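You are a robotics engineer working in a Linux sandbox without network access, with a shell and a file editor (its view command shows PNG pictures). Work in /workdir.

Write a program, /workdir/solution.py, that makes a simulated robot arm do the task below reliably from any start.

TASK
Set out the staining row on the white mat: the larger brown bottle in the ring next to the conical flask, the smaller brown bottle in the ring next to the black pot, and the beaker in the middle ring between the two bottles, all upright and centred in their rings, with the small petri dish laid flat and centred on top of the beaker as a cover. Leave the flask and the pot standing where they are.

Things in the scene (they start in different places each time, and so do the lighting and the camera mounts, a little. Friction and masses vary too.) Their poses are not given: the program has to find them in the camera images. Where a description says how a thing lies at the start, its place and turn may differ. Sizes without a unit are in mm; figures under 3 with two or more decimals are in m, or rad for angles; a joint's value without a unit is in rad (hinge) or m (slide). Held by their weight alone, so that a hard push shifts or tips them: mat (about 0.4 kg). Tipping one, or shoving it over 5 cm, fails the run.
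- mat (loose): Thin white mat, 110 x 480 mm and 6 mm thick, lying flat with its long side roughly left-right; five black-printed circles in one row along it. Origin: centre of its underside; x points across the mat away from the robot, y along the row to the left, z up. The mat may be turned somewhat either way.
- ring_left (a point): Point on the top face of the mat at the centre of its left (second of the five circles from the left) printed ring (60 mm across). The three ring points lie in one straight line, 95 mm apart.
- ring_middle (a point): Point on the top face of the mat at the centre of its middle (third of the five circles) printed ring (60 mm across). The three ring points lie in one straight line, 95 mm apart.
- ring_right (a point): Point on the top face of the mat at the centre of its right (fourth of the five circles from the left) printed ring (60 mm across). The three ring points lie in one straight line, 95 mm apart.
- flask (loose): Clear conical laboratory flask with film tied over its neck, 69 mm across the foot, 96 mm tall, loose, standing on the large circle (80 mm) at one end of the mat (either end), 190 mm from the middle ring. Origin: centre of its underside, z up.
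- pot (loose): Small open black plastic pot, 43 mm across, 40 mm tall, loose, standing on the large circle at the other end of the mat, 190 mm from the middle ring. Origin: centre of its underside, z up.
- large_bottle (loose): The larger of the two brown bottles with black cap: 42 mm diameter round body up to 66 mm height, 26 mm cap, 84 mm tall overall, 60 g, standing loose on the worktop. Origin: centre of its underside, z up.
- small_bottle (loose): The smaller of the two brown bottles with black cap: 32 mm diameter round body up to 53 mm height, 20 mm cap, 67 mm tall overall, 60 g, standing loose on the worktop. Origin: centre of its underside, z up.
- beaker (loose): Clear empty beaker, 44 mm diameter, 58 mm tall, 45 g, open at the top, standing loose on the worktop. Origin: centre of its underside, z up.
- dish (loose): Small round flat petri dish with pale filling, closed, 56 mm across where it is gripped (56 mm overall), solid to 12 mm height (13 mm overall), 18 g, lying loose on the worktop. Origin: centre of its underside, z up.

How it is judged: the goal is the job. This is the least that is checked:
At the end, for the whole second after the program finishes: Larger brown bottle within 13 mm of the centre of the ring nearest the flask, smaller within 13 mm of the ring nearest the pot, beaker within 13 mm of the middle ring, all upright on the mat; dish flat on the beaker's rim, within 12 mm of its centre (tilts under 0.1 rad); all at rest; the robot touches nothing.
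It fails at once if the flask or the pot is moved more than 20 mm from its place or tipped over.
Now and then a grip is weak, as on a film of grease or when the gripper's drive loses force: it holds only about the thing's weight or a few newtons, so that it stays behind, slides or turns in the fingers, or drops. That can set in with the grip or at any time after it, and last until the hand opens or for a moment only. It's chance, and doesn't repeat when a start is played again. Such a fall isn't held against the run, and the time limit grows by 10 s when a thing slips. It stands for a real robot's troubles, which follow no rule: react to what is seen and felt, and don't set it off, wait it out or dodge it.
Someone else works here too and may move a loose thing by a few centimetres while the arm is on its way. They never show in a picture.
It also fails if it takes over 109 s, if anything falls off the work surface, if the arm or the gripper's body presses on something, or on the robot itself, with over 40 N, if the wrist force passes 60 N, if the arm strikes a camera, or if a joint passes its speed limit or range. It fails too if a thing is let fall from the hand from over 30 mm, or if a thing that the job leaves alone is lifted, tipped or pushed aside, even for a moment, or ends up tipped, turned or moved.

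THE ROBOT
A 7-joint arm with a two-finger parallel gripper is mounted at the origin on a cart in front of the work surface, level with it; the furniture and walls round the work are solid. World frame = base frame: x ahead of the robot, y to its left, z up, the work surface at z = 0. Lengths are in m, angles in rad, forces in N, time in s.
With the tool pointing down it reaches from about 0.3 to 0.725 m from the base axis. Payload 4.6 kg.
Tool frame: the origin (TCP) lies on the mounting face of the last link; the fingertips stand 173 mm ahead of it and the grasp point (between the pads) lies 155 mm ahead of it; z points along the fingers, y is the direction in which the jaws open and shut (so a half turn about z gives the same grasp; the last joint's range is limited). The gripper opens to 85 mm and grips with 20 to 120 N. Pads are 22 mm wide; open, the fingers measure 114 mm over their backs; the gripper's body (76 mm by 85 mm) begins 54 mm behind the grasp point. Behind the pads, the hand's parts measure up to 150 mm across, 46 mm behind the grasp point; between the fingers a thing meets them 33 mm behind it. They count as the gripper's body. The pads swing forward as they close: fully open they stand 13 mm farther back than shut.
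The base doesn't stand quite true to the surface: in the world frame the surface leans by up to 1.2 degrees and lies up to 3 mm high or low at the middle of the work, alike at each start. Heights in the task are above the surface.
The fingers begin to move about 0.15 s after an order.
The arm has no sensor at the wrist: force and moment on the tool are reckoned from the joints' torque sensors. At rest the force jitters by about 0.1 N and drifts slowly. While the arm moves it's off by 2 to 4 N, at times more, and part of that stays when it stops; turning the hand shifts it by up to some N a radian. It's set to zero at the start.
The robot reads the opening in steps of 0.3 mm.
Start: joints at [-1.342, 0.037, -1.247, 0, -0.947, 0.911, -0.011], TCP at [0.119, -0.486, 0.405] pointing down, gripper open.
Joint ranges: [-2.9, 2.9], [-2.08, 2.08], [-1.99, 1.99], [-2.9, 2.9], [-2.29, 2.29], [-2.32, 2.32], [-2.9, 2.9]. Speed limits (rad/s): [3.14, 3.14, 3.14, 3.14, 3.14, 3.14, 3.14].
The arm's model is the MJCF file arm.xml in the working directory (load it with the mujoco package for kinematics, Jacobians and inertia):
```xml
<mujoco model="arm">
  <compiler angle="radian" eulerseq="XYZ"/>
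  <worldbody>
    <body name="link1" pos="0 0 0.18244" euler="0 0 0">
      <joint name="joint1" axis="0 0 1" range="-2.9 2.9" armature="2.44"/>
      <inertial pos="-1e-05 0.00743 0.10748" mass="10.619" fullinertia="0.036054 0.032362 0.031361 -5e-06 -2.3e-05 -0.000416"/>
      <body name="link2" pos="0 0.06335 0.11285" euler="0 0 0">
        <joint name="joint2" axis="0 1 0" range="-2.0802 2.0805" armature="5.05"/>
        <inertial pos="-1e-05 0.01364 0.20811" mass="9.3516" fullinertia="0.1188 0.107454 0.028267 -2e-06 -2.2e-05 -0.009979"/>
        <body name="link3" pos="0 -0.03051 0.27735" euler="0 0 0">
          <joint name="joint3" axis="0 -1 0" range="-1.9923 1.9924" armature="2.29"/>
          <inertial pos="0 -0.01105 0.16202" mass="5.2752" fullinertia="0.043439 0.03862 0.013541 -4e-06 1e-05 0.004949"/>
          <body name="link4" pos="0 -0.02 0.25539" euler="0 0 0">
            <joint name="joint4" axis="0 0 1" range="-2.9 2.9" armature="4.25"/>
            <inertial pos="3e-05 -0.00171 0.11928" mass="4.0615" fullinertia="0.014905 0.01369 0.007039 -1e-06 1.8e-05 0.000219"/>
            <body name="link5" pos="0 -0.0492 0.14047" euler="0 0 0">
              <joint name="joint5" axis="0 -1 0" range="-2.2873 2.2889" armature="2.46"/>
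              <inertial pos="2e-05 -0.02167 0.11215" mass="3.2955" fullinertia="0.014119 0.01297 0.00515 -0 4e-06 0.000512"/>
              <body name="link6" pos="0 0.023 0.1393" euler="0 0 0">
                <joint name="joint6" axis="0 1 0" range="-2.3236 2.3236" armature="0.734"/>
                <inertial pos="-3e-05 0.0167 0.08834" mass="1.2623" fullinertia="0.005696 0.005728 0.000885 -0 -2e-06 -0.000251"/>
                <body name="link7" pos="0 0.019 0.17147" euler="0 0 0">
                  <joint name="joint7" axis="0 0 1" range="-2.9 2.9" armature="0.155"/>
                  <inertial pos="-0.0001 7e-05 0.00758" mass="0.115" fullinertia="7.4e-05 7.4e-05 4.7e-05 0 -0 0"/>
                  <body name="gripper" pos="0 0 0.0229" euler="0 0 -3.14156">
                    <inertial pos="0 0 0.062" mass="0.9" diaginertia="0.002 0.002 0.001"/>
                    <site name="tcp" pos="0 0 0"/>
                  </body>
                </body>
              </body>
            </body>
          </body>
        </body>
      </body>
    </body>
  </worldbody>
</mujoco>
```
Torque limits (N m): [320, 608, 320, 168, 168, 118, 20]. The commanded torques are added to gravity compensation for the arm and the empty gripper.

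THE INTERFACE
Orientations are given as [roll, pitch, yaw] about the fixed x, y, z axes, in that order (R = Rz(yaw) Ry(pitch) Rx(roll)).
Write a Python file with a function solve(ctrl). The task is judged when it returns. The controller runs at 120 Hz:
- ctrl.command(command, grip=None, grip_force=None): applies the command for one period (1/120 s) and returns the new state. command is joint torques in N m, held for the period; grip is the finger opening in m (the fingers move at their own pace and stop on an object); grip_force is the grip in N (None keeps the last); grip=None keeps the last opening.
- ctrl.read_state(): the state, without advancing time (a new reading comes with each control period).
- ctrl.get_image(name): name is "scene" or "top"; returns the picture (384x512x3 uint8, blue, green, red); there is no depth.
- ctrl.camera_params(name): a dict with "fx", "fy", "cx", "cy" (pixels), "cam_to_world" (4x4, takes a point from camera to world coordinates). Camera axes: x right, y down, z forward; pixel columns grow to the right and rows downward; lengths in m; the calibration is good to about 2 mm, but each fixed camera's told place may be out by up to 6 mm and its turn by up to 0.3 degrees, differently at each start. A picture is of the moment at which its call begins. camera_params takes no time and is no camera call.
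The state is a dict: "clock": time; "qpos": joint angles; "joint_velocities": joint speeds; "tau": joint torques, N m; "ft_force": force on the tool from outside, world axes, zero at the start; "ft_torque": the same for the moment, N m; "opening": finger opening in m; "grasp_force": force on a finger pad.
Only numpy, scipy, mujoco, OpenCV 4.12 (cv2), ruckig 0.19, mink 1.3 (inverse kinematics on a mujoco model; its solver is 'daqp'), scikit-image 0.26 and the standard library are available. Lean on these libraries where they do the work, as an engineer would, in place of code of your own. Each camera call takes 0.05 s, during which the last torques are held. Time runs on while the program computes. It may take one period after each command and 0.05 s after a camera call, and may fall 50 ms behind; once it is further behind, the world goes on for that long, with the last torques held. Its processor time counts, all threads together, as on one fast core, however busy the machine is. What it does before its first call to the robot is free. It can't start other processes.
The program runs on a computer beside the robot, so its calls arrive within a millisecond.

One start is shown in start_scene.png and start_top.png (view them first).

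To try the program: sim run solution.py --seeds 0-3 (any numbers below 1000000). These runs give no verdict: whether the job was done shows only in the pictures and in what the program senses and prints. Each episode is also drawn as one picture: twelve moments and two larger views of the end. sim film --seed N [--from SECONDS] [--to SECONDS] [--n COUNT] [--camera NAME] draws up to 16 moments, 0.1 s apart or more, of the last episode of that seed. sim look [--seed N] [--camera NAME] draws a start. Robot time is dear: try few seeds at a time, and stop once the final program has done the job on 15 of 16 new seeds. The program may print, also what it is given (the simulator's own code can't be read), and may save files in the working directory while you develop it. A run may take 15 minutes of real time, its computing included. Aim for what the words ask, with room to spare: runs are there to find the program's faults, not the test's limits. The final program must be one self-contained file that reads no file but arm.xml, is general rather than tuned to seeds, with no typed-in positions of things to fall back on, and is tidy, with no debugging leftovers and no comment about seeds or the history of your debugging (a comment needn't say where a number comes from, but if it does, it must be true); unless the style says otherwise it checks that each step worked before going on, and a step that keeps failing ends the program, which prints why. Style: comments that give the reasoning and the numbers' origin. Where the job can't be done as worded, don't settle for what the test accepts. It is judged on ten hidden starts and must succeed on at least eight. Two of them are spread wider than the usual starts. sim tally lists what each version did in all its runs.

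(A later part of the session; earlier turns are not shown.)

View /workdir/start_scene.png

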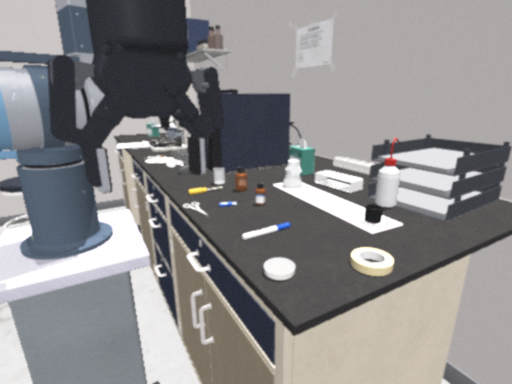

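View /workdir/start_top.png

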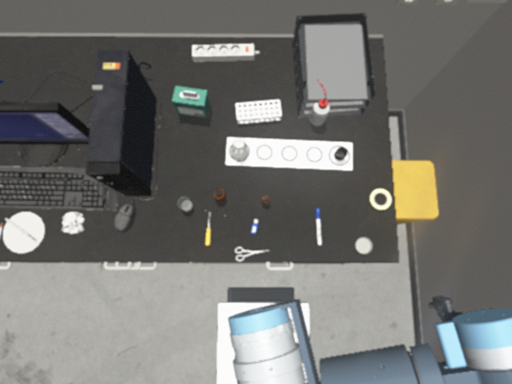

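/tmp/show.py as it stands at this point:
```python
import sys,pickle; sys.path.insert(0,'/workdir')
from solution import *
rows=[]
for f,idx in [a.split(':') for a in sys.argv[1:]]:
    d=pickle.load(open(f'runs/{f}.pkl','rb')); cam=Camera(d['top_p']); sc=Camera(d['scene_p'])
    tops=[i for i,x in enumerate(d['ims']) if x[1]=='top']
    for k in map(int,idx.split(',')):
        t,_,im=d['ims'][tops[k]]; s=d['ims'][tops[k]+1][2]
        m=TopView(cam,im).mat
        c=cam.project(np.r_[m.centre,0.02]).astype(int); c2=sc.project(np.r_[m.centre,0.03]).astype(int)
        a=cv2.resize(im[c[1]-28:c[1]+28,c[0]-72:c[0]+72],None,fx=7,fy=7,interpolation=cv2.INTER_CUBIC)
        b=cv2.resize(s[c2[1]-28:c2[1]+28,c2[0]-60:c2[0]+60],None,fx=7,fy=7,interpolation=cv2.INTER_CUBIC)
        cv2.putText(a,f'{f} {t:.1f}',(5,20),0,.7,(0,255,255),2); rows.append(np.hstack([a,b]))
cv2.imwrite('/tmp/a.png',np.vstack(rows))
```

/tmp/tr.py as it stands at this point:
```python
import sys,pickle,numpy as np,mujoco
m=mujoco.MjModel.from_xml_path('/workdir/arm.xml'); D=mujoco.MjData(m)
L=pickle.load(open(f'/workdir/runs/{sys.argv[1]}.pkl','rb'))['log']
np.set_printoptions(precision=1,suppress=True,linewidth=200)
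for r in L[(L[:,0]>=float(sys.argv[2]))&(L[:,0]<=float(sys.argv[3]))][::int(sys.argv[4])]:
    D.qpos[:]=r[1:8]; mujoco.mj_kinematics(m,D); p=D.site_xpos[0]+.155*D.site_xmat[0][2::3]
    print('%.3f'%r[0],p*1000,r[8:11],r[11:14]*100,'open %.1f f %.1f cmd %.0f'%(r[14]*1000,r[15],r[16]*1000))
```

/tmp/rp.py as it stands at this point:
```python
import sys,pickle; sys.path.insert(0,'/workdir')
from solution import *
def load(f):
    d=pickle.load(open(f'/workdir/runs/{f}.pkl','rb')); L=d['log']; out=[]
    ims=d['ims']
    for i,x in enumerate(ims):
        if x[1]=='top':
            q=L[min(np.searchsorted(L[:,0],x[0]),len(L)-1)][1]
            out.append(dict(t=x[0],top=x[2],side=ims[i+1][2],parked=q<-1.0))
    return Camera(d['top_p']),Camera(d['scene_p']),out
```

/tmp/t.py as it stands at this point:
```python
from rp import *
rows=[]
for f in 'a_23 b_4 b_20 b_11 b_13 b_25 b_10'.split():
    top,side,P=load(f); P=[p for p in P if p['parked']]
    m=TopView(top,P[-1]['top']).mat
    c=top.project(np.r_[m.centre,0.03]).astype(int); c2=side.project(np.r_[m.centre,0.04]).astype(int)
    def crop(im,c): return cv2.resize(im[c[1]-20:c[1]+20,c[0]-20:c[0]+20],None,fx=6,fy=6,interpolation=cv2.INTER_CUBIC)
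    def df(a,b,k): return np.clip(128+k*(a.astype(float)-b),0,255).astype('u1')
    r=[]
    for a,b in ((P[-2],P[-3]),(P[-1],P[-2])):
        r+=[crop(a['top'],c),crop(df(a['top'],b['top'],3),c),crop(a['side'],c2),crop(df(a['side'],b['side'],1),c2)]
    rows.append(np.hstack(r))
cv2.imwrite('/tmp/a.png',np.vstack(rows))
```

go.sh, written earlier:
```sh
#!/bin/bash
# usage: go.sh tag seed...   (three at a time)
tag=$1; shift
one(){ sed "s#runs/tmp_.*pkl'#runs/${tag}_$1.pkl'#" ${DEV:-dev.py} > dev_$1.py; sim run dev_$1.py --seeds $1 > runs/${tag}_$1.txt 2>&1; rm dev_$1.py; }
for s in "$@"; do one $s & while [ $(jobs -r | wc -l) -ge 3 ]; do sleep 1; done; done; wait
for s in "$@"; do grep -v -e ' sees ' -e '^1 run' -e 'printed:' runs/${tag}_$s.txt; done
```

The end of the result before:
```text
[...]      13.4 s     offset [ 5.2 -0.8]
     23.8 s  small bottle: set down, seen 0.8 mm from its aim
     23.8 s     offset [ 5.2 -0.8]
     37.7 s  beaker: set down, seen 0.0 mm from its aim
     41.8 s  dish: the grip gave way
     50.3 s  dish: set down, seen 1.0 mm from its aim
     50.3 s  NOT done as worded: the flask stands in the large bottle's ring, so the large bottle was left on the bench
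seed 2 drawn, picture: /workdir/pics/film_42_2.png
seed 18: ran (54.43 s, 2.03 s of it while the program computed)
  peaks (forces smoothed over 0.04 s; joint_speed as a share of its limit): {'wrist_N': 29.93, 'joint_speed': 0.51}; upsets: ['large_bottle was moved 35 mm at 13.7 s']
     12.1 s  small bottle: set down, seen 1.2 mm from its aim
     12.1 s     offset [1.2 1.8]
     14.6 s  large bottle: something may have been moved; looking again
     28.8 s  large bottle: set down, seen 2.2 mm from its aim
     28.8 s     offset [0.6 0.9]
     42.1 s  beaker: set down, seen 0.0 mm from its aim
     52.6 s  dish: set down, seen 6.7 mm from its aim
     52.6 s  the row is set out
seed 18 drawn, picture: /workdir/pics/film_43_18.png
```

```bash
cd /workdir; python3 /tmp/show.py c_18:-3,-1 c_2:-1 c_1:-1; grep sees runs/c_18.txt | tail -3; python3 - <<'E'
import pickle,numpy as np
for f in ('c_1','c_2','c_18'):
    L=pickle.load(open(f'runs/{f}.pkl','rb'))['log']; F=np.convolve(np.linalg.norm(L[:,8:11],axis=1),np.ones(5)/5,'same')
    i=0;out=[]
    while i<len(F):
        if F[i]>12: j=i+F[i:i+60].argmax(); out.append((round(L[j,0],2),round(F[j]),round(L[j,14]*1000),round(L[j,16]*1000))); i+=90
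        i+=1
    print(f,[tuple(map(float,o)) for o in out])
E
```

View /tmp/a.png

```text
     28.8 s  sees pot [583.1 -98.8] z6 0.90; flask [612.9 275.8] z6 3.27; small bottle [592.1  -4.5] z6 0.95; large bottle [604.5 183.2] z6 0.89; dish [450.  -32.5] z0 0.95; beaker [ 346.5 -340. ] z0 0.99
     42.1 s  sees pot [583.1 -98.8] z6 0.90; flask [612.9 275.8] z6 3.27; small bottle [592.1  -4.5] z6 0.95; large bottle [604.5 182.8] z6 0.89; dish [450.5 -32.5] z0 0.95; beaker [598.3  90.4] z6 0.00
     52.6 s  sees pot [583.1 -98.8] z6 0.90; flask [612.9 275.8] z6 3.27; small bottle [592.1  -4.5] z6 0.95; large bottle [604.5 182.8] z6 0.89; dish [592.3  87.4] z64 0.00; beaker [598.3  90.4] z6 0.00
c_1 [(5.15, 21.0, 31.0, 0.0), (9.59, 15.0, 31.0, 0.0), (17.21, 18.0, 31.0, 0.0), (26.85, 17.0, 41.0, 0.0), (38.72, 22.0, 43.0, 0.0), (51.66, 30.0, 54.0, 0.0), (53.88, 14.0, 54.0, 0.0)]
c_2 [(4.38, 21.0, 31.0, 0.0), (18.16, 16.0, 31.0, 0.0), (28.17, 21.0, 43.0, 0.0), (41.51, 33.0, 54.0, 0.0), (42.71, 13.0, 55.0, 0.0), (43.72, 16.0, 54.0, 0.0)]
c_18 [(5.11, 20.0, 31.0, 0.0), (9.25, 14.0, 31.0, 0.0), (21.29, 20.0, 41.0, 0.0), (32.38, 23.0, 43.0, 0.0), (45.92, 33.0, 54.0, 0.0)]
```

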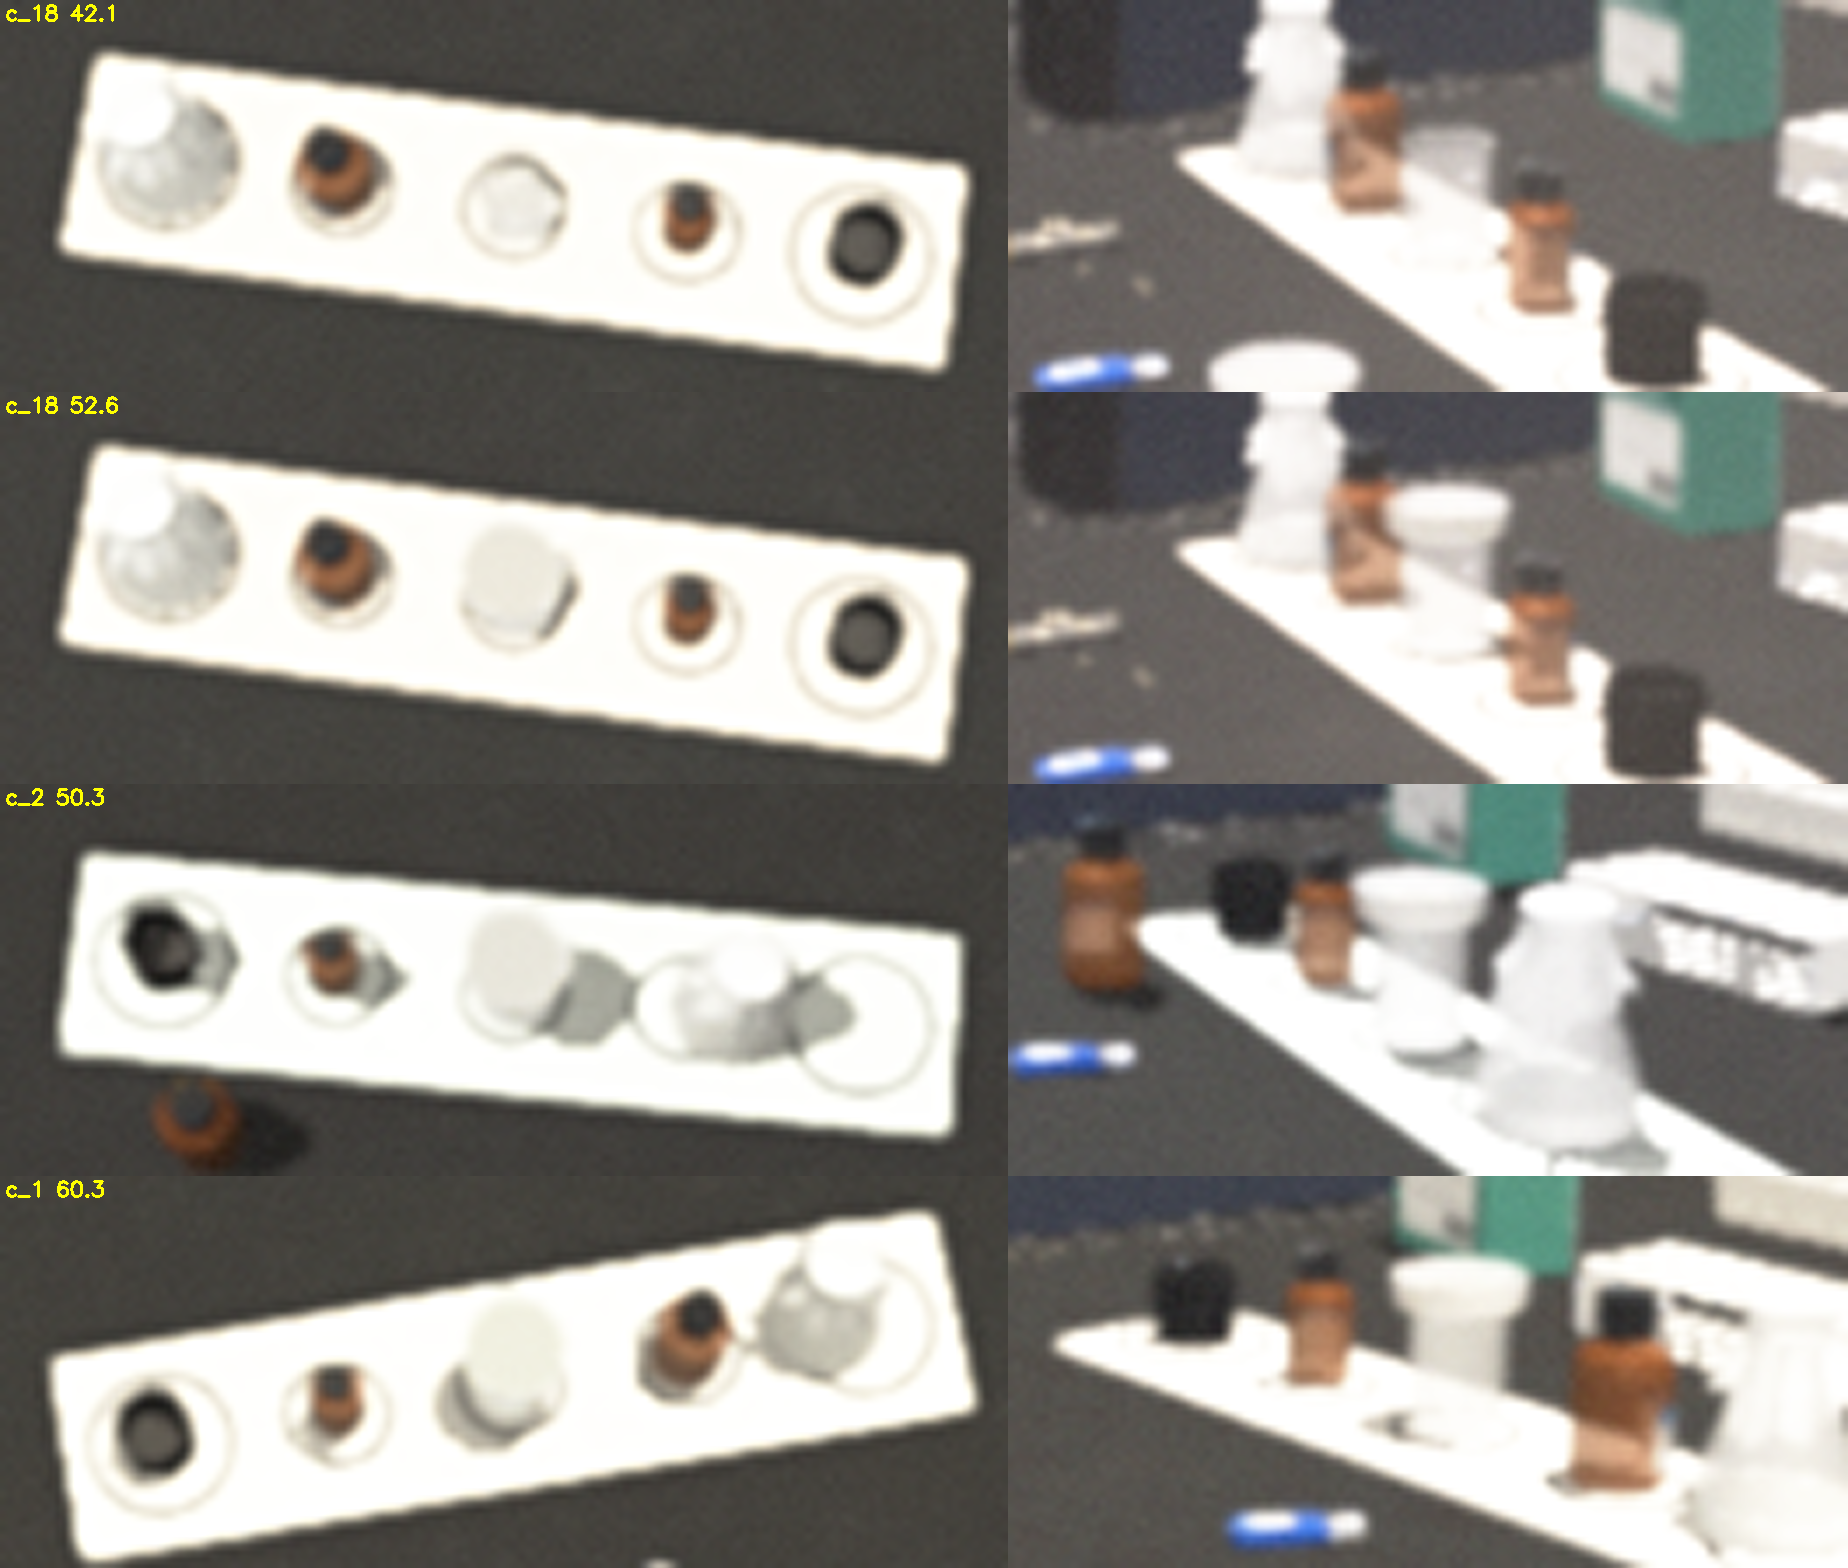

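```bash
cd /workdir; sed -i 's/^GRIP_FORCE = 35.0.*/GRIP_FORCE = 28.0  # ample for 60 g; more would press hard on the bench, as the pads swing forward when they squeeze/' solution.py; sed 's/^INJECT=0/INJECT=0.8/' dev.py > devi.py; DEV=devi.py ./go.sh d 3 5 6 7 8 9
```

```text
seed 3: ran (58.12 s, 2.19 s of it while the program computed)
  peaks (forces smoothed over 0.04 s; joint_speed as a share of its limit): {'wrist_N': 16.8, 'joint_speed': 0.49}; upsets: ['large_bottle was moved 25 mm at 2.2 s']
      3.1 s  small bottle: something may have been moved; looking again
      9.7 s     INJECT small bottle at 10.79
     11.1 s  small bottle: the grip gave way
     11.5 s  small bottle: it fell from the fingers; looking again
     24.8 s  small bottle: set down, seen 3.2 mm from its aim
     24.8 s     offset [ 0.6 -4.3]
     30.2 s     INJECT large bottle at 34.92
     35.2 s  large bottle: the grip gave way
     36.3 s  large bottle: it slid in the fingers; looking again
     48.3 s  large bottle: set down, seen 4.3 mm from its aim
     48.3 s     offset [ 0.3 -4. ]
     52.4 s     INJECT beaker at 53.25
     53.5 s  beaker: the grip gave way
     54.1 s  beaker: it fell from the fingers; looking again
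    Stopped: the beaker is no longer to be seen standing; it may have tipped over.
seed 3 drawn, picture: /workdir/pics/film_45_3.png
seed 5: ran (65.6 s, 1.74 s of it while the program computed)
  peaks (forces smoothed over 0.04 s; joint_speed as a share of its limit): {'wrist_N': 24.7, 'joint_speed': 0.47}
      5.6 s     INJECT small bottle at 8.19
      8.5 s  small bottle: the grip gave way
      9.5 s  small bottle: it slid in the fingers; looking again
     22.7 s  small bottle: set down, seen 1.4 mm from its aim
     22.7 s     offset [-1.  -0.1]
     35.3 s  large bottle: set down, seen 0.4 mm from its aim
     35.3 s     offset [-1.2  0.1]
     39.6 s     INJECT beaker at 40.64
     39.8 s  beaker: the grip gave way
     42.4 s  beaker: the grip gave way
     51.6 s  beaker: set down, seen 0.0 mm from its aim
     63.7 s  dish: set down, seen 3.2 mm from its aim
     63.7 s  the row is set out
seed 5 drawn, picture: /workdir/pics/film_44_5.png
seed 6: ran (44.05 s, 1.24 s of it while the program computed)
  peaks (forces smoothed over 0.04 s; joint_speed as a share of its limit): {'wrist_N': 17.43, 'joint_speed': 0.48}
      4.7 s     INJECT small bottle at 5.88
      5.3 s  small bottle: the grip gave way
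      6.8 s  small bottle: it could not be held; looking again
     19.3 s  small bottle: set down, seen 1.2 mm from its aim
     19.3 s     offset [ 1.2 -0.6]
     32.3 s  large bottle: set down, seen 2.6 mm from its aim
     32.3 s     offset [0.6 0. ]
     37.1 s     INJECT beaker at 39.00
     39.3 s  beaker: the grip gave way
     39.8 s  beaker: it fell from the fingers; looking again
    Stopped: the beaker is no longer to be seen standing; it may have tipped over.
seed 6 drawn, picture: /workdir/pics/film_46_6.png
seed 7: ran (85.14 s, 1.71 s of it while the program computed)
  peaks (forces smoothed over 0.04 s; joint_speed as a share of its limit): {'wrist_N': 25.1, 'joint_speed': 0.51}
      4.8 s     INJECT small bottle at 6.37
      6.6 s  small bottle: the grip gave way
      7.8 s  small bottle: it slid in the fingers; looking again
     14.8 s  small bottle: the grip gave way
     23.6 s  small bottle: set down, seen 1.0 mm from its aim
     23.6 s     offset [-0.   1.4]
     28.1 s     INJECT large bottle at 30.01
     30.3 s  large bottle: the grip gave way
     31.4 s  large bottle: it slid in the fingers; looking again
     44.0 s  large bottle: set down, seen 1.7 mm from its aim
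     44.0 s     offset [0.6 0.7]
     47.6 s     INJECT beaker at 50.88
     51.1 s  beaker: the grip gave way
     51.7 s  beaker: it fell from the fingers; looking again
     58.6 s  beaker: the fingers closed to 37 mm; looking again
     65.3 s  beaker: the grip gave way
     66.4 s  beaker: it slid in the fingers; looking again
     73.0 s  beaker: the grip gave way
     74.0 s  beaker: it slid in the fingers; looking again
     80.5 s  beaker: the grip gave way
     81.5 s  beaker: it slid in the fingers; looking again
    Stopped: the beaker is not in its place after 5 tries.
seed 7 drawn, picture: /workdir/pics/film_47_7.png
seed 8: ran (34.38 s, 1.66 s of it while the program computed)
  peaks (forces smoothed over 0.04 s; joint_speed as a share of its limit): {'wrist_N': 17.82, 'joint_speed': 0.46}; upsets: ['large_bottle was moved 16 mm at 6.0 s']
     12.0 s  small bottle: set down, seen 3.4 mm from its aim
     12.0 s     offset [-0.8 -4. ]
     23.8 s  large bottle: set down, seen 1.1 mm from its aim
     23.8 s     offset [-0.7 -3.9]
     28.2 s     INJECT beaker at 29.02
     29.2 s  beaker: the grip gave way
     29.8 s  beaker: it fell from the fingers; looking again
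    Stopped: the beaker is no longer to be seen standing; it may have tipped over.
seed 8 drawn, picture: /workdir/pics/film_48_8.png
seed 9: ran (59.05 s, 1.4 s of it while the program computed)
  peaks (forces smoothed over 0.04 s; joint_speed as a share of its limit): {'wrist_N': 20.05, 'joint_speed': 0.46}; upsets: ['large_bottle was moved 22 mm at 5.5 s']
      4.4 s     INJECT small bottle at 6.42
      6.7 s  small bottle: the grip gave way
      7.8 s  small bottle: it slid in the fingers; looking again
     20.4 s  small bottle: set down, seen 14.6 mm from its aim
     20.4 s     offset [  9.8 -30.2]
     22.9 s  small bottle: something may have been moved; looking again
     30.4 s  small bottle: the fingers closed to 0 mm; looking again
     35.2 s  small bottle: something may have been moved; looking again
     42.8 s  small bottle: the fingers closed to 0 mm; looking again
     47.6 s  small bottle: something may have been moved; looking again
     55.1 s  small bottle: the fingers closed to 0 mm; looking again
    Stopped: the small bottle is not in its place after 5 tries.
seed 9 drawn, picture: /workdir/pics/film_49_9.png
```

```bash
cd /workdir; grep sees runs/d_9.txt | head -4; sim film --seed 8 --from 28.9 --to 30.4 --n 16 --camera scene; python3 /tmp/tr.py d_8 29.0 29.9 3; cat > /tmp/t.py <<'E'
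from rp import *
rows=[]
for f,k in (('d_3',-1),('d_6',-1),('d_8',-1),('d_7',-1),('d_9',1),('d_9',2)):
    top,side,P=load(f); P=[p for p in P if p['parked']]
    rows.append(cv2.resize(top.rectify(P[k]['top'])[::-1,::-1][30:],None,fx=2.2,fy=2.2,interpolation=cv2.INTER_CUBIC))
cv2.imwrite('/tmp/a.png',np.vstack([np.hstack(rows[i:i+2]) for i in (0,2,4)]))
E
cd /tmp; python3 t.py
```

View /tmp/a.png

```text
      0.1 s  sees pot [ 692.4 -173.1] z6 0.89; flask [690.7 205.9] z6 3.14; small bottle [ 493.8 -247.4] z0 0.92; large bottle [490.7 -42.2] z0 0.95; dish [427.8 368.3] z0 0.98; beaker [518.3  29. ] z0 0.98
      9.9 s  sees pot [ 692.4 -173.1] z6 0.89; flask [690.7 205.9] z6 3.14; small bottle [ 621.1 -108.6] z0 0.66; large bottle [471.7 -53.3] z0 0.96; dish [427.8 368.3] z0 0.98; beaker [518.3  29. ] z0 0.98
     20.4 s  sees pot [ 692.4 -173.1] z6 0.89; flask [690.7 205.9] z6 3.14; small bottle [702.7 -88.3] z6 0.94; large bottle [471.7 -53.3] z0 0.95; dish [427.8 368.3] z0 0.98; beaker [518.3  29. ] z0 0.98
     25.2 s  sees pot [ 692.4 -173.1] z6 0.89; flask [690.7 205.9] z6 3.14; small bottle [702.7 -88. ] z6 0.94; large bottle [471.4 -53.6] z0 0.95; dish [427.8 368.3] z0 0.98; beaker [518.3  29. ] z0 0.98
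picture: /workdir/pics/part_1_8.png
29.000 [447.  143.3  82.2] [-0.8  1.2 -1.8] [-7.7  8.   9.8] open 43.0 f 28.5 cmd 0
29.025 [447.1 143.3  82.3] [-0.9  1.2 -1.5] [-6.9  7.3 12.2] open 43.0 f 28.5 cmd 0
29.050 [447.4 143.1  82.4] [-1.2  0.8 -1.4] [-7.4 10.8  8.4] open 43.0 f 28.5 cmd 47
29.075 [447.9 143.   82.5] [-1.8  0.9 -1.2] [-5.7  9.  11.8] open 43.0 f 28.5 cmd 47
29.100 [448.8 142.7  82.5] [-1.7  1.1 -1. ] [-4.6  8.  12.3] open 43.0 f 28.5 cmd 47
29.125 [450.1 142.5  82.5] [-1.8  0.6 -0.7] [-2.   6.6 11. ] open 43.0 f 28.5 cmd 47
29.150 [451.7 142.2  82.5] [-2.1  0.8 -0.9] [-3.1  7.  14.1] open 43.0 f 28.5 cmd 47
29.175 [453.6 141.8  82.4] [-1.8  1.5 -0.4] [ 0.3  5.  16.1] open 43.0 f 28.5 cmd 47
29.200 [455.8 141.4  82.4] [ 2.3  0.9 -0.6] [ -8.  -20.4  13.6] open 45.4 f 0.0 cmd 47
29.225 [456.5 141.3  82.4] [ 1.   0.5 -1.1] [ -8.7 -17.3  16.4] open 47.0 f 0.2 cmd 47
29.250 [456.4 141.3  82.4] [-1.6  0.3 -0.7] [-11.7   4.9  16. ] open 47.3 f 0.0 cmd 47
29.275 [456.5 141.3  82.4] [-1.6  1.  -0.7] [-7.3  4.9 16.7] open 47.3 f 0.0 cmd 0
29.300 [456.5 141.3  82.4] [-1.5  1.2 -0.8] [-5.9  3.5 17.7] open 47.3 f 0.0 cmd 0
29.325 [456.5 141.3  82.4] [-1.6  1.1 -0.8] [-6.7  4.9 16.8] open 47.3 f 0.0 cmd 0
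29.350 [456.6 141.4  82.3] [-1.6  1.3 -0.5] [-5.3  6.2 16.6] open 47.3 f 0.0 cmd 0
29.375 [456.6 141.3  82.3] [-1.6  1.  -0.8] [-7.3  6.8 17.3] open 47.3 f 0.0 cmd 0
29.400 [456.6 141.3  82.2] [-1.3  1.  -0.8] [-7.   5.1 14.2] open 47.3 f 0.0 cmd 0
29.425 [456.5 141.3  82.1] [-1.3  1.1 -0.8] [-7.4  6.3 15. ] open 44.9 f 0.0 cmd 0
29.450 [456.5 141.3  81.8] [-1.2  1.2 -2.2] [-4.3  0.7 16.4] open 41.4 f 0.1 cmd 0
29.475 [456.6 141.4  81.8] [-1.1  1.2 -0.2] [-3.6  0.6 16.8] open 37.6 f 0.0 cmd 0
29.500 [456.6 141.3  81.8] [-1.1  1.1 -0.5] [-4.4  0.7 15.4] open 33.9 f 0.0 cmd 0
29.525 [456.6 141.3  81.8] [-1.4  1.1 -0.6] [-3.6  2.2 15.9] open 30.2 f 0.0 cmd 0
29.550 [456.6 141.3  81.8] [-1.6  1.  -0.7] [-4.7  4.3 15.8] open 26.4 f 0.0 cmd 0
29.575 [456.6 141.3  81.8] [-1.5  1.  -0.7] [-4.5  2.8 15.5] open 22.7 f 0.0 cmd 0
29.600 [456.6 141.3  81.8] [-1.4  0.9 -0.6] [-5.   3.2 15.7] open 19.0 f 0.0 cmd 0
29.625 [456.6 141.3  81.8] [-1.4  0.8 -0.6] [-4.2  3.6 14.4] open 15.2 f 0.0 cmd 0
29.650 [456.6 141.3  81.8] [-1.7  0.6 -0.5] [-10.4  11.9  15.5] open 11.5 f 0.2 cmd 0
29.675 [456.6 141.4  81.8] [-1.6  0.9 -0.5] [-4.8  4.5 14.9] open 7.7 f 0.2 cmd 0
29.700 [456.5 141.4  81.8] [-2.1  0.9 -0.9] [-3.8 19.5 16. ] open 4.0 f 16.7 cmd 0
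29.725 [456.5 141.3  81.8] [-1.2  1.1 -1.2] [-5.6 -2.3 16.5] open 2.7 f 24.5 cmd 0
29.750 [456.5 141.3  81.7] [-0.8  1.3 -0.8] [-4.3 -9.4 16.5] open 2.4 f 26.0 cmd 0
29.775 [456.4 141.3  81.7] [-1.8  1.2 -1.3] [-5.6 13.  15.5] open 2.4 f 26.8 cmd 0
29.800 [456.4 141.3  81.6] [-1.3  1.  -1.2] [-4.5  5.1 14.9] open 2.4 f 26.2 cmd 0
29.825 [456.4 141.3  81.6] [-1.1  0.8 -1.1] [-5.7  2.9 13.9] open 2.4 f 26.1 cmd 0
29.850 [456.4 141.3  81.5] [-1.6  0.8 -1.1] [-6.  7. 14.] open 2.4 f 26.3 cmd 0
29.875 [456.4 141.3  81.5] [-1.5  0.8 -0.7] [-2.9  1.8 15. ] open 2.4 f 26.2 cmd 0
29.900 [456.5 141.3  81.7] [-1.7  0.8 -2. ] [-4.   6.7 14.4] open 2.4 f 26.2 cmd 0
```

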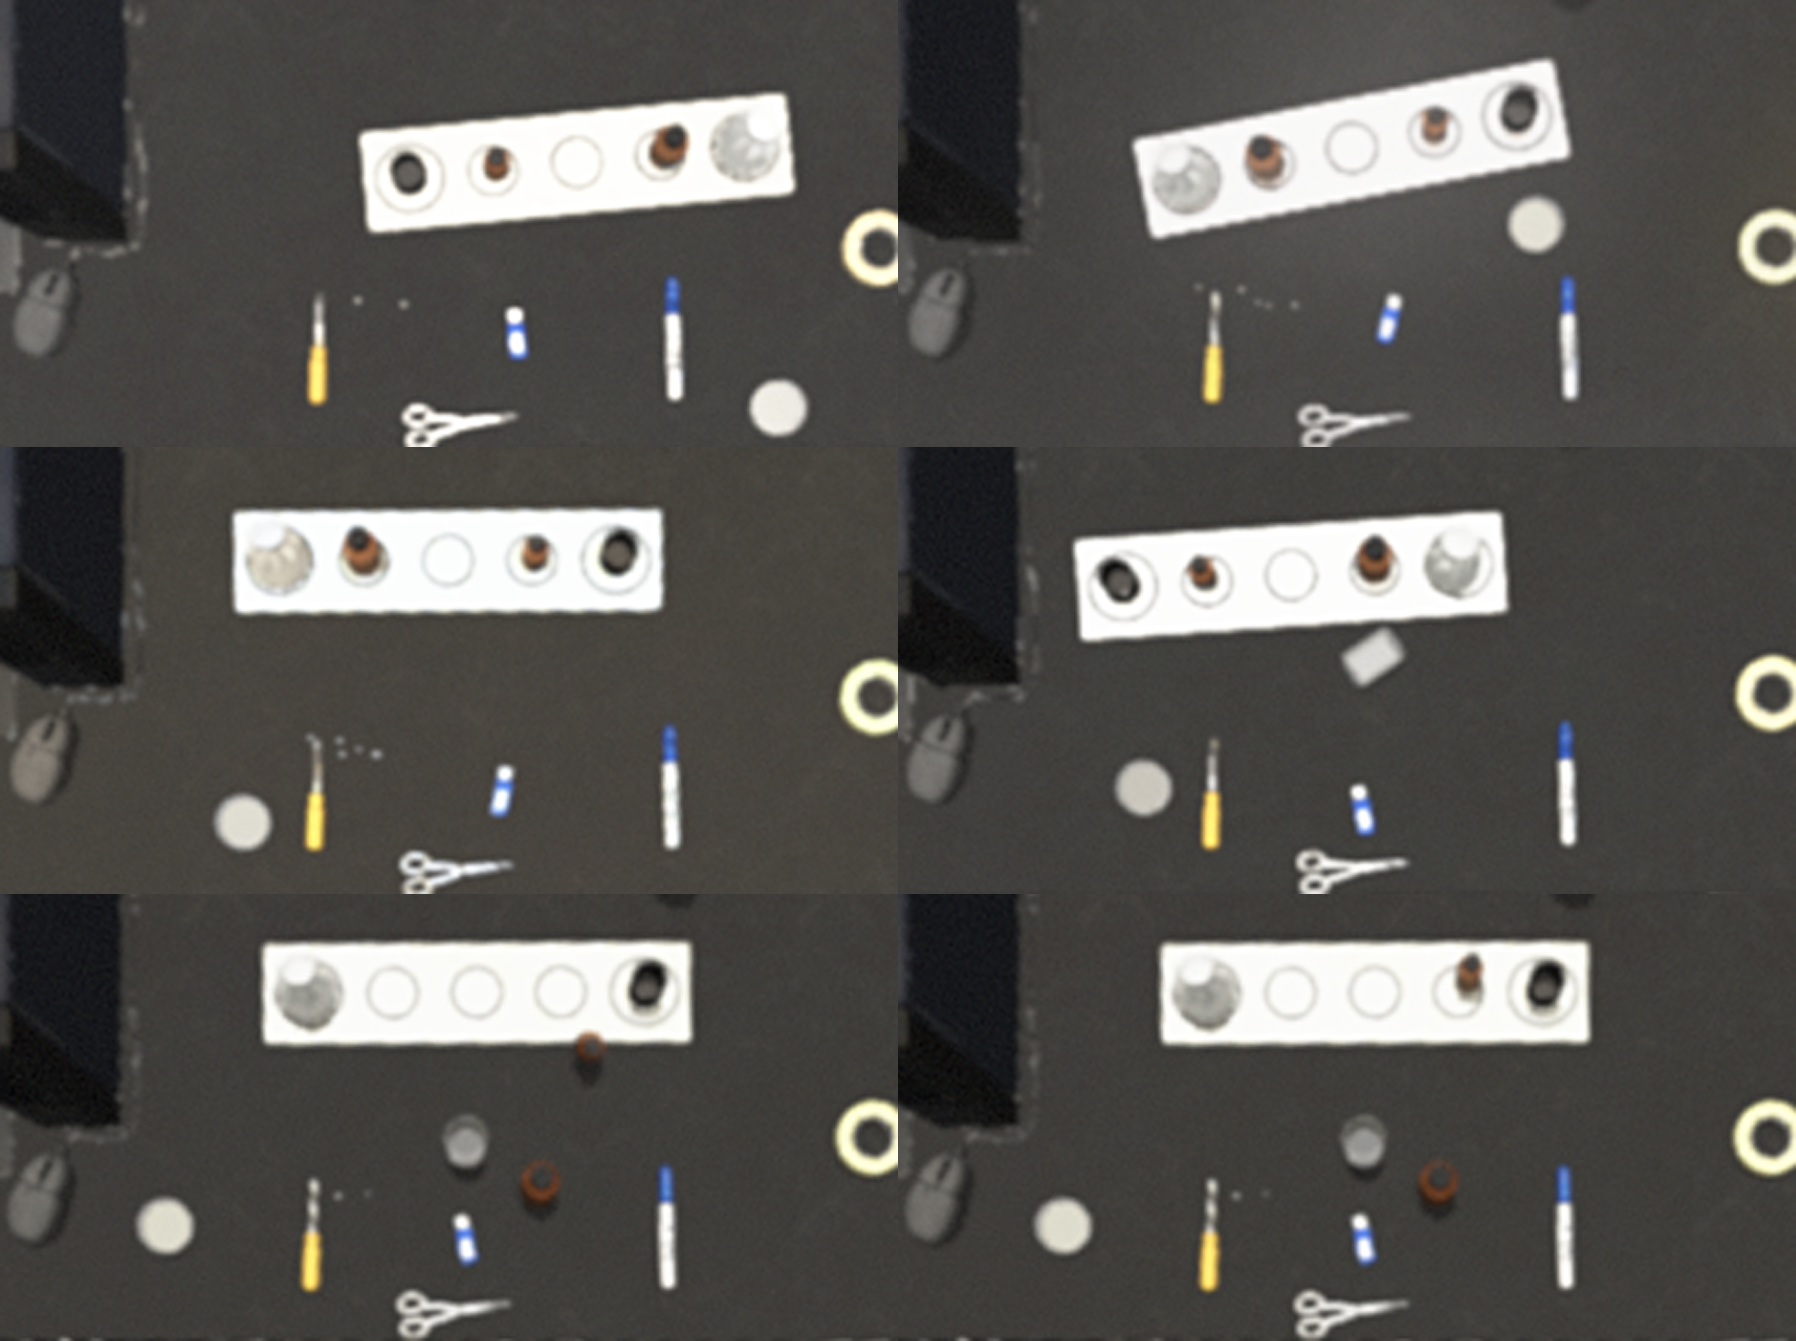

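View /workdir/pics/part_1_8.png

```bash
cd /workdir; python3 /tmp/tr.py d_3 53.3 54.3 6; python3 /tmp/tr.py d_6 39.1 40 6;python3 /tmp/tr.py d_7 51 52 6; python3 /tmp/tr.py d_6 4.9 7 10
```

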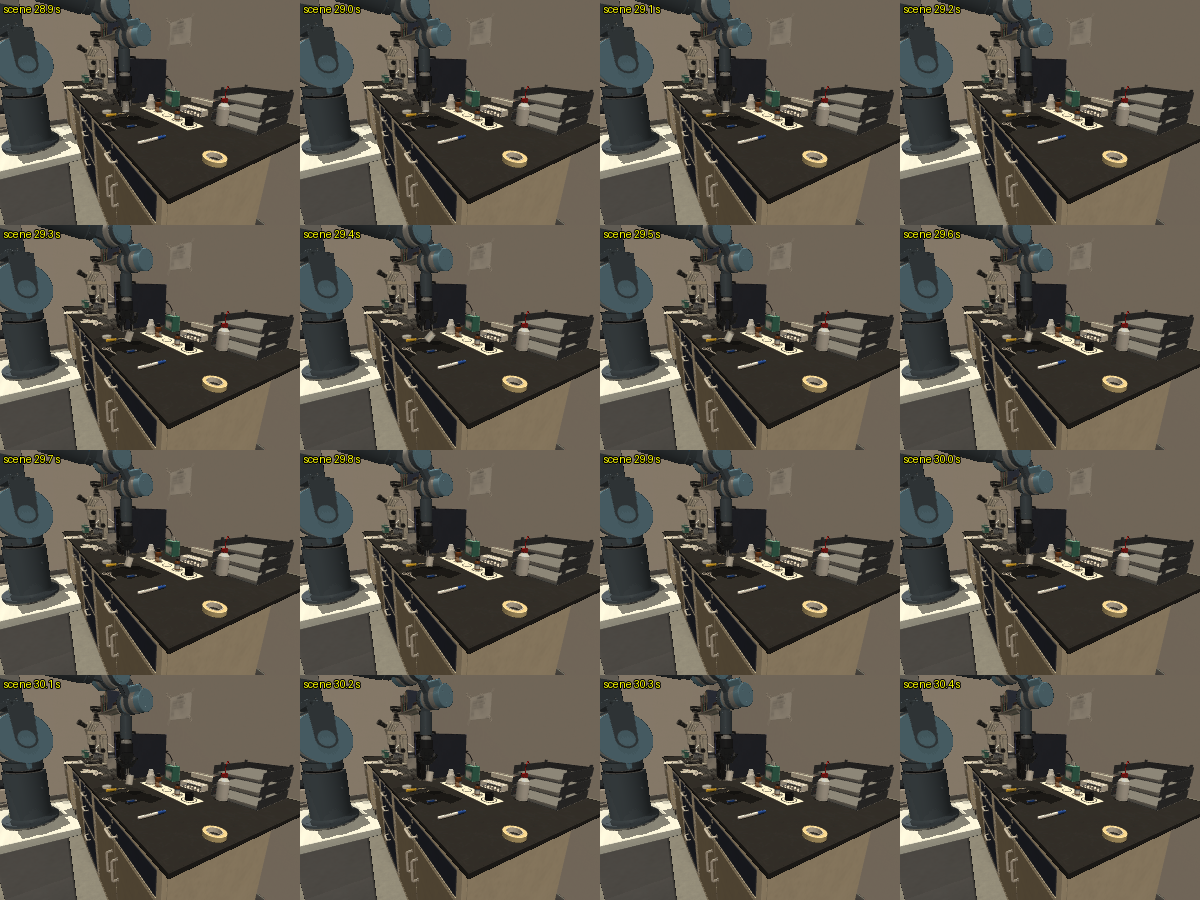

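```text
53.300 [514.8 -74.5  81.1] [-2.4  0.1 -1.7] [ 3.4 16.1 -6.7] open 43.3 f 28.6 cmd 47
53.350 [518.6 -75.1  81. ] [-1.5  0.6 -1.7] [ 7.8 11.4 -4.3] open 43.3 f 28.6 cmd 47
53.400 [523.7 -76.   81. ] [-1.9  0.8 -1.9] [10.7 13.2 -6.1] open 43.3 f 28.6 cmd 47
53.450 [529.8 -77.5  81. ] [ 2.5 -1.5 -1.9] [ -2.  -17.9  -4.9] open 47.0 f 0.0 cmd 47
53.500 [531.3 -77.9  81. ] [-2.4 -0.6 -2.9] [ 7.6 16.2 -3.2] open 47.3 f 0.0 cmd 0
53.550 [531.4 -78.   81. ] [-1.  -1.3 -3. ] [ 2.   4.8 -3.1] open 47.3 f 0.0 cmd 0
53.600 [531.4 -78.   81. ] [-1.  -1.4 -2.9] [ 2.8  5.5 -3.8] open 47.3 f 0.0 cmd 0
53.650 [531.4 -78.   81. ] [-1.2 -1.4 -2.7] [ 2.4  6.8 -3.1] open 43.8 f 0.0 cmd 0
53.700 [531.4 -78.   80.9] [-1.1 -1.3 -2.7] [ 0.4  6.2 -2.9] open 36.6 f 0.0 cmd 0
53.750 [531.4 -78.   80.9] [-1.  -1.3 -2.7] [ 1.   4.9 -3.3] open 29.1 f 0.0 cmd 0
53.800 [531.3 -78.   80.9] [-0.8 -1.5 -2.7] [ 1.   3.7 -4.1] open 21.4 f 0.0 cmd 0
53.850 [531.3 -78.   80.9] [-1.  -1.4 -2.6] [ 0.4  6.3 -2.9] open 13.9 f 0.0 cmd 0
53.900 [531.3 -78.   80.9] [-1.7 -1.6 -2.7] [-0.5 17.5 -4.2] open 6.4 f 0.6 cmd 0
53.950 [531.3 -78.   80.9] [-0.6 -1.2 -3. ] [ 1.9 -3.  -4.1] open 2.7 f 23.6 cmd 0
54.000 [531.3 -78.   80.9] [-1.4 -1.4 -3.1] [-0.1 15.  -3.6] open 2.4 f 25.4 cmd 0
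54.050 [531.3 -78.   80.9] [-0.9 -1.5 -2.6] [-0.7  3.4 -2.9] open 2.4 f 24.6 cmd 0
54.100 [531.4 -78.   80.9] [-1.5 -1.6 -3.7] [-0.5 11.9 -4.1] open 2.4 f 24.9 cmd 0
54.150 [531.7 -78.1  82.9] [-0.6 -1.2 -4.7] [-1.   4.5 -2.8] open 2.4 f 24.8 cmd 0
54.200 [531.9 -78.2  89.5] [ 0.1 -1.7 -5.1] [-3.  -0.1  0.3] open 2.4 f 24.8 cmd 0
54.250 [531.8 -78.3 100.7] [-0.4 -2.1 -3.2] [-6.6  3.6 -1.6] open 2.4 f 24.8 cmd 0
54.300 [531.5 -78.4 114. ] [ 1.3 -1.  -1.6] [-2.1 -7.2  4.9] open 2.4 f 24.8 cmd 0
39.100 [506.6 239.1  83.7] [-1.5  0.9 -1.4] [ 4.7 13.4  5.1] open 43.3 f 28.5 cmd 47
39.150 [509.8 232.4  83.7] [-1.   0.9 -0.4] [14.1 27.   1.3] open 43.3 f 28.5 cmd 47
39.200 [512.1 225.4  83.9] [-0.3  0.1 -0.5] [-1.3  1.1  0.8] open 46.7 f 0.0 cmd 47
39.250 [512.5 222.1  84. ] [-1.6 -1.4 -0.2] [-5.4 20.3 -0.6] open 47.3 f 0.0 cmd 0
39.300 [512.4 222.1  84. ] [-1.5  1.1 -0.2] [14.8 20.3 -5.6] open 47.3 f 0.0 cmd 0
39.350 [512.2 222.   83.9] [-1.9  0.6  0.2] [10.7 25.6  2. ] open 47.3 f 0.1 cmd 0
39.400 [512.2 222.   83.8] [-1.6  0.9 -0.4] [10.3 19.5 -0.6] open 44.9 f 0.0 cmd 0
39.450 [512.1 222.   83.7] [-2.1  0.7 -0.2] [10.8 28.5  4.1] open 37.6 f 0.0 cmd 0
39.500 [512.2 222.   83.6] [-1.9  0.7 -0. ] [10.2 31.1  5.5] open 30.2 f 0.0 cmd 0
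39.550 [512.2 222.   83.6] [-2.1  0.6  0. ] [ 9.2 34.5  7.9] open 22.7 f 0.0 cmd 0
39.600 [512.2 222.   83.6] [-2.3  0.6  0. ] [ 7.8 36.8 11.9] open 15.2 f 0.0 cmd 0
39.650 [512.2 222.   83.6] [-2.5  0.3  0.1] [ 4.9 39.1 14.8] open 7.7 f 0.0 cmd 0
39.700 [512.2 222.   83.6] [-2.4  0.4 -0.1] [ 7.3 39.6 14.4] open 1.1 f 19.7 cmd 0
39.750 [512.2 222.   83.6] [-2.5  0.5 -0.1] [ 8.2 40.3 13.8] open 0.5 f 25.1 cmd 0
39.800 [512.2 222.   83.6] [-2.4  0.4 -0. ] [ 8.4 38.1 13.1] open 0.5 f 25.1 cmd 0
39.850 [512.2 222.   83.6] [-2.2  0.4 -0.4] [ 6.6 36.6 13.7] open 0.5 f 25.1 cmd 0
39.900 [512.3 222.1  84.4] [-2.   0.6 -2.3] [10.2 32.9  7.1] open 0.5 f 25.2 cmd 0
39.950 [512.5 222.1  89.2] [-1.1 -0.1 -4.1] [-10.9   1.8   9.9] open 0.5 f 25.5 cmd 0
40.000 [512.5 222.1  99.1] [-0.9 -0.6 -2.9] [-17.7  -0.4  18.7] open 0.5 f 25.3 cmd 0
51.000 [538.5 -69.2  81. ] [-0.7 -1.  -0.5] [-10.5   7.8  -7.2] open 43.3 f 28.5 cmd 47
51.050 [538.5 -61.8  81.1] [-0.3 -0.5  1. ] [-13.5  -0.4  -6.7] open 44.6 f 0.1 cmd 47
51.100 [538.6 -58.5  81.2] [0.5 0.9 1. ] [-5.1 -9.7 -4.2] open 47.3 f 0.0 cmd 47
51.150 [538.5 -58.6  81.2] [ 0.8 -1.3  0.8] [-20.8 -14.4  -2.5] open 47.3 f 0.0 cmd 0
51.200 [538.6 -58.6  81.2] [ 0.8 -1.5  0.9] [-21.9 -13.4  -3.7] open 47.3 f 0.0 cmd 0
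51.250 [538.5 -58.6  81.2] [ 0.8 -1.4  1. ] [-21.3 -12.6  -2.6] open 47.3 f 0.0 cmd 0
51.300 [538.4 -58.6  80.9] [ 0.6 -1.8  0.8] [-25.1 -11.2  -5.8] open 42.5 f 0.0 cmd 0
51.350 [538.4 -58.5  80.9] [ 0.8 -2.   0.7] [-27.  -12.1  -6.3] open 35.2 f 0.0 cmd 0
51.400 [538.4 -58.5  80.9] [ 0.7 -1.8  0.7] [-24.1 -10.3  -5.6] open 27.8 f 0.0 cmd 0
51.450 [538.4 -58.5  80.9] [ 0.6 -1.8  0.6] [-25.5 -10.6  -5. ] open 20.3 f 0.0 cmd 0
51.500 [538.4 -58.5  80.9] [ 0.6 -1.9  0.7] [-25.7 -10.3  -4.7] open 12.8 f 0.0 cmd 0
51.550 [538.4 -58.6  80.9] [ 0.6 -1.9  0.8] [-25.7 -10.3  -5.8] open 5.3 f 0.0 cmd 0
51.600 [538.4 -58.5  80.9] [ 0.6 -1.8  0.8] [-24.9 -10.6  -6. ] open 0.3 f 0.0 cmd 0
51.650 [538.4 -58.6  80.9] [ 0.7 -1.8  0.8] [-25.3 -11.3  -5.7] open 0.0 f 0.0 cmd 0
51.700 [538.4 -58.6  80.9] [ 0.7 -1.8  0.8] [-24.7 -11.7  -6.1] open 0.0 f 0.0 cmd 0
51.750 [538.4 -58.6  80.9] [ 0.8 -1.8  0.8] [-24.8 -11.1  -6.1] open 0.0 f 0.0 cmd 0
51.800 [538.8 -58.6  82.1] [ 0.1 -1.5 -1.5] [-19.5  -3.3  -7.2] open 0.0 f 0.0 cmd 0
51.850 [539.3 -58.6  87.7] [ 0.8 -0.5 -3. ] [-2.7 -3.4  1.2] open 0.0 f 0.0 cmd 0
51.900 [539.3 -58.6  98.4] [ 0.6 -1.7 -1.4] [-18.7  -4.1  -6.3] open 0.0 f 0.0 cmd 0
51.950 [539.1 -58.7 111.7] [-0.7 -0.7 -2.2] [ 0.5 19.9 -6.9] open 0.0 f 0.0 cmd 0
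52.000 [538.7 -58.8 124.9] [-0.6 -1.4  0.5] [-13.4   9.2  -9.5] open 0.0 f 0.0 cmd 0
4.900 [523.1 -25.4  42.4] [-6.4 -2.5 14.1] [-53.5 113.4 -45.2] open 31.2 f 27.1 cmd 0
4.983 [523.4 -25.4  43. ] [-4.4 -1.8 -1.2] [-34.4  68.8 -51.8] open 31.2 f 27.8 cmd 0
5.067 [523.8 -25.4  48.2] [-4.1 -1.3 -2.2] [ -6.2  57.3 -55.8] open 31.2 f 27.8 cmd 0
5.150 [523.5 -25.4  57.7] [-3.8 -1.3 -2.4] [  4.9  44.8 -48.8] open 31.2 f 27.8 cmd 0
5.233 [523.1 -25.3  67.7] [-4.  -1.9 -1.3] [-12.8  51.6 -47.9] open 31.2 f 27.8 cmd 0
5.317 [522.8 -25.3  74.9] [-4.7 -1.2  0.1] [-19.6  71.7 -65. ] open 31.5 f 10.7 cmd 0
5.400 [522.7 -25.3  75.9] [-5.  -0.3 -0.2] [ -7.1  77.3 -77.1] open 31.8 f 4.5 cmd 0
5.483 [522.7 -25.5  75.9] [-4.8 -0.5 -0.3] [-11.   75.2 -73.3] open 30.7 f 31.2 cmd 0
5.567 [522.7 -25.6  75.9] [-5.  -0.8 -0.3] [-17.3  78.  -70.8] open 30.7 f 31.2 cmd 0
5.650 [522.4 -25.6  75.5] [-3.9 -1.1  0.2] [-21.   62.6 -55.3] open 30.7 f 31.2 cmd 0
5.733 [521.7 -25.6  72.7] [-4.2 -0.3  0.6] [-23.1  72.7 -61.6] open 30.7 f 31.2 cmd 0
5.817 [522.  -25.6  69.4] [-4.6 -1.2  0.6] [-37.4  79.  -62.3] open 30.7 f 31.2 cmd 0
5.900 [522.4 -25.6  66.2] [-3.3 -0.8 -0.1] [-23.8  55.5 -45.5] open 30.7 f 31.2 cmd 35
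5.983 [522.7 -25.7  63.1] [-3.9 -0.6 -0.3] [-15.5  62.3 -57.1] open 30.7 f 31.2 cmd 35
6.067 [522.8 -25.7  60.2] [-3.5  0.1  0.7] [ -8.3  57.3 -54.4] open 34.2 f 0.0 cmd 35
6.150 [522.9 -25.7  59.7] [-3.4 -0.2  1.5] [-26.5  62.  -51.4] open 35.2 f 0.0 cmd 0
6.233 [522.8 -25.7  59.7] [-3.3 -0.2  1.5] [-26.3  62.1 -50.1] open 35.2 f 0.0 cmd 0
6.317 [523.  -25.7  59.6] [-5.9  0.5 17.1] [ -2.9 122.7 -49.7] open 30.4 f 26.6 cmd 0
6.400 [523.  -25.7  59.6] [-6.7  0.4 14.8] [ -2.4 123.7 -51. ] open 30.4 f 26.6 cmd 54
6.483 [523.  -25.7  59.6] [-6.7  0.4 14.8] [ -2.9 123.6 -51.1] open 30.4 f 26.6 cmd 54
6.567 [523.  -25.7  59.6] [-3.   0.   1.1] [-15.1  54.4 -51.1] open 34.2 f 0.0 cmd 54
6.650 [523.  -25.7  59.6] [-3.2 -0.1  1. ] [-15.6  56.6 -50. ] open 46.2 f 0.0 cmd 54
6.733 [523.  -25.7  59.6] [-3.1  0.1  0.9] [-14.8  55.  -48.6] open 53.9 f 0.0 cmd 54
6.817 [523.  -25.6  59.6] [-3.1  0.1  0.8] [-10.3  53.2 -50.5] open 53.9 f 0.0 cmd 54
6.900 [523.1 -25.6  60. ] [-3.2 -0.2 -1. ] [-12.3  52.3 -46.3] open 53.9 f 0.0 cmd 54
6.983 [523.3 -25.6  69.6] [-3.1 -1.3 -3. ] [ -6.7  40.3 -38.4] open 53.9 f 0.0 cmd 54
```

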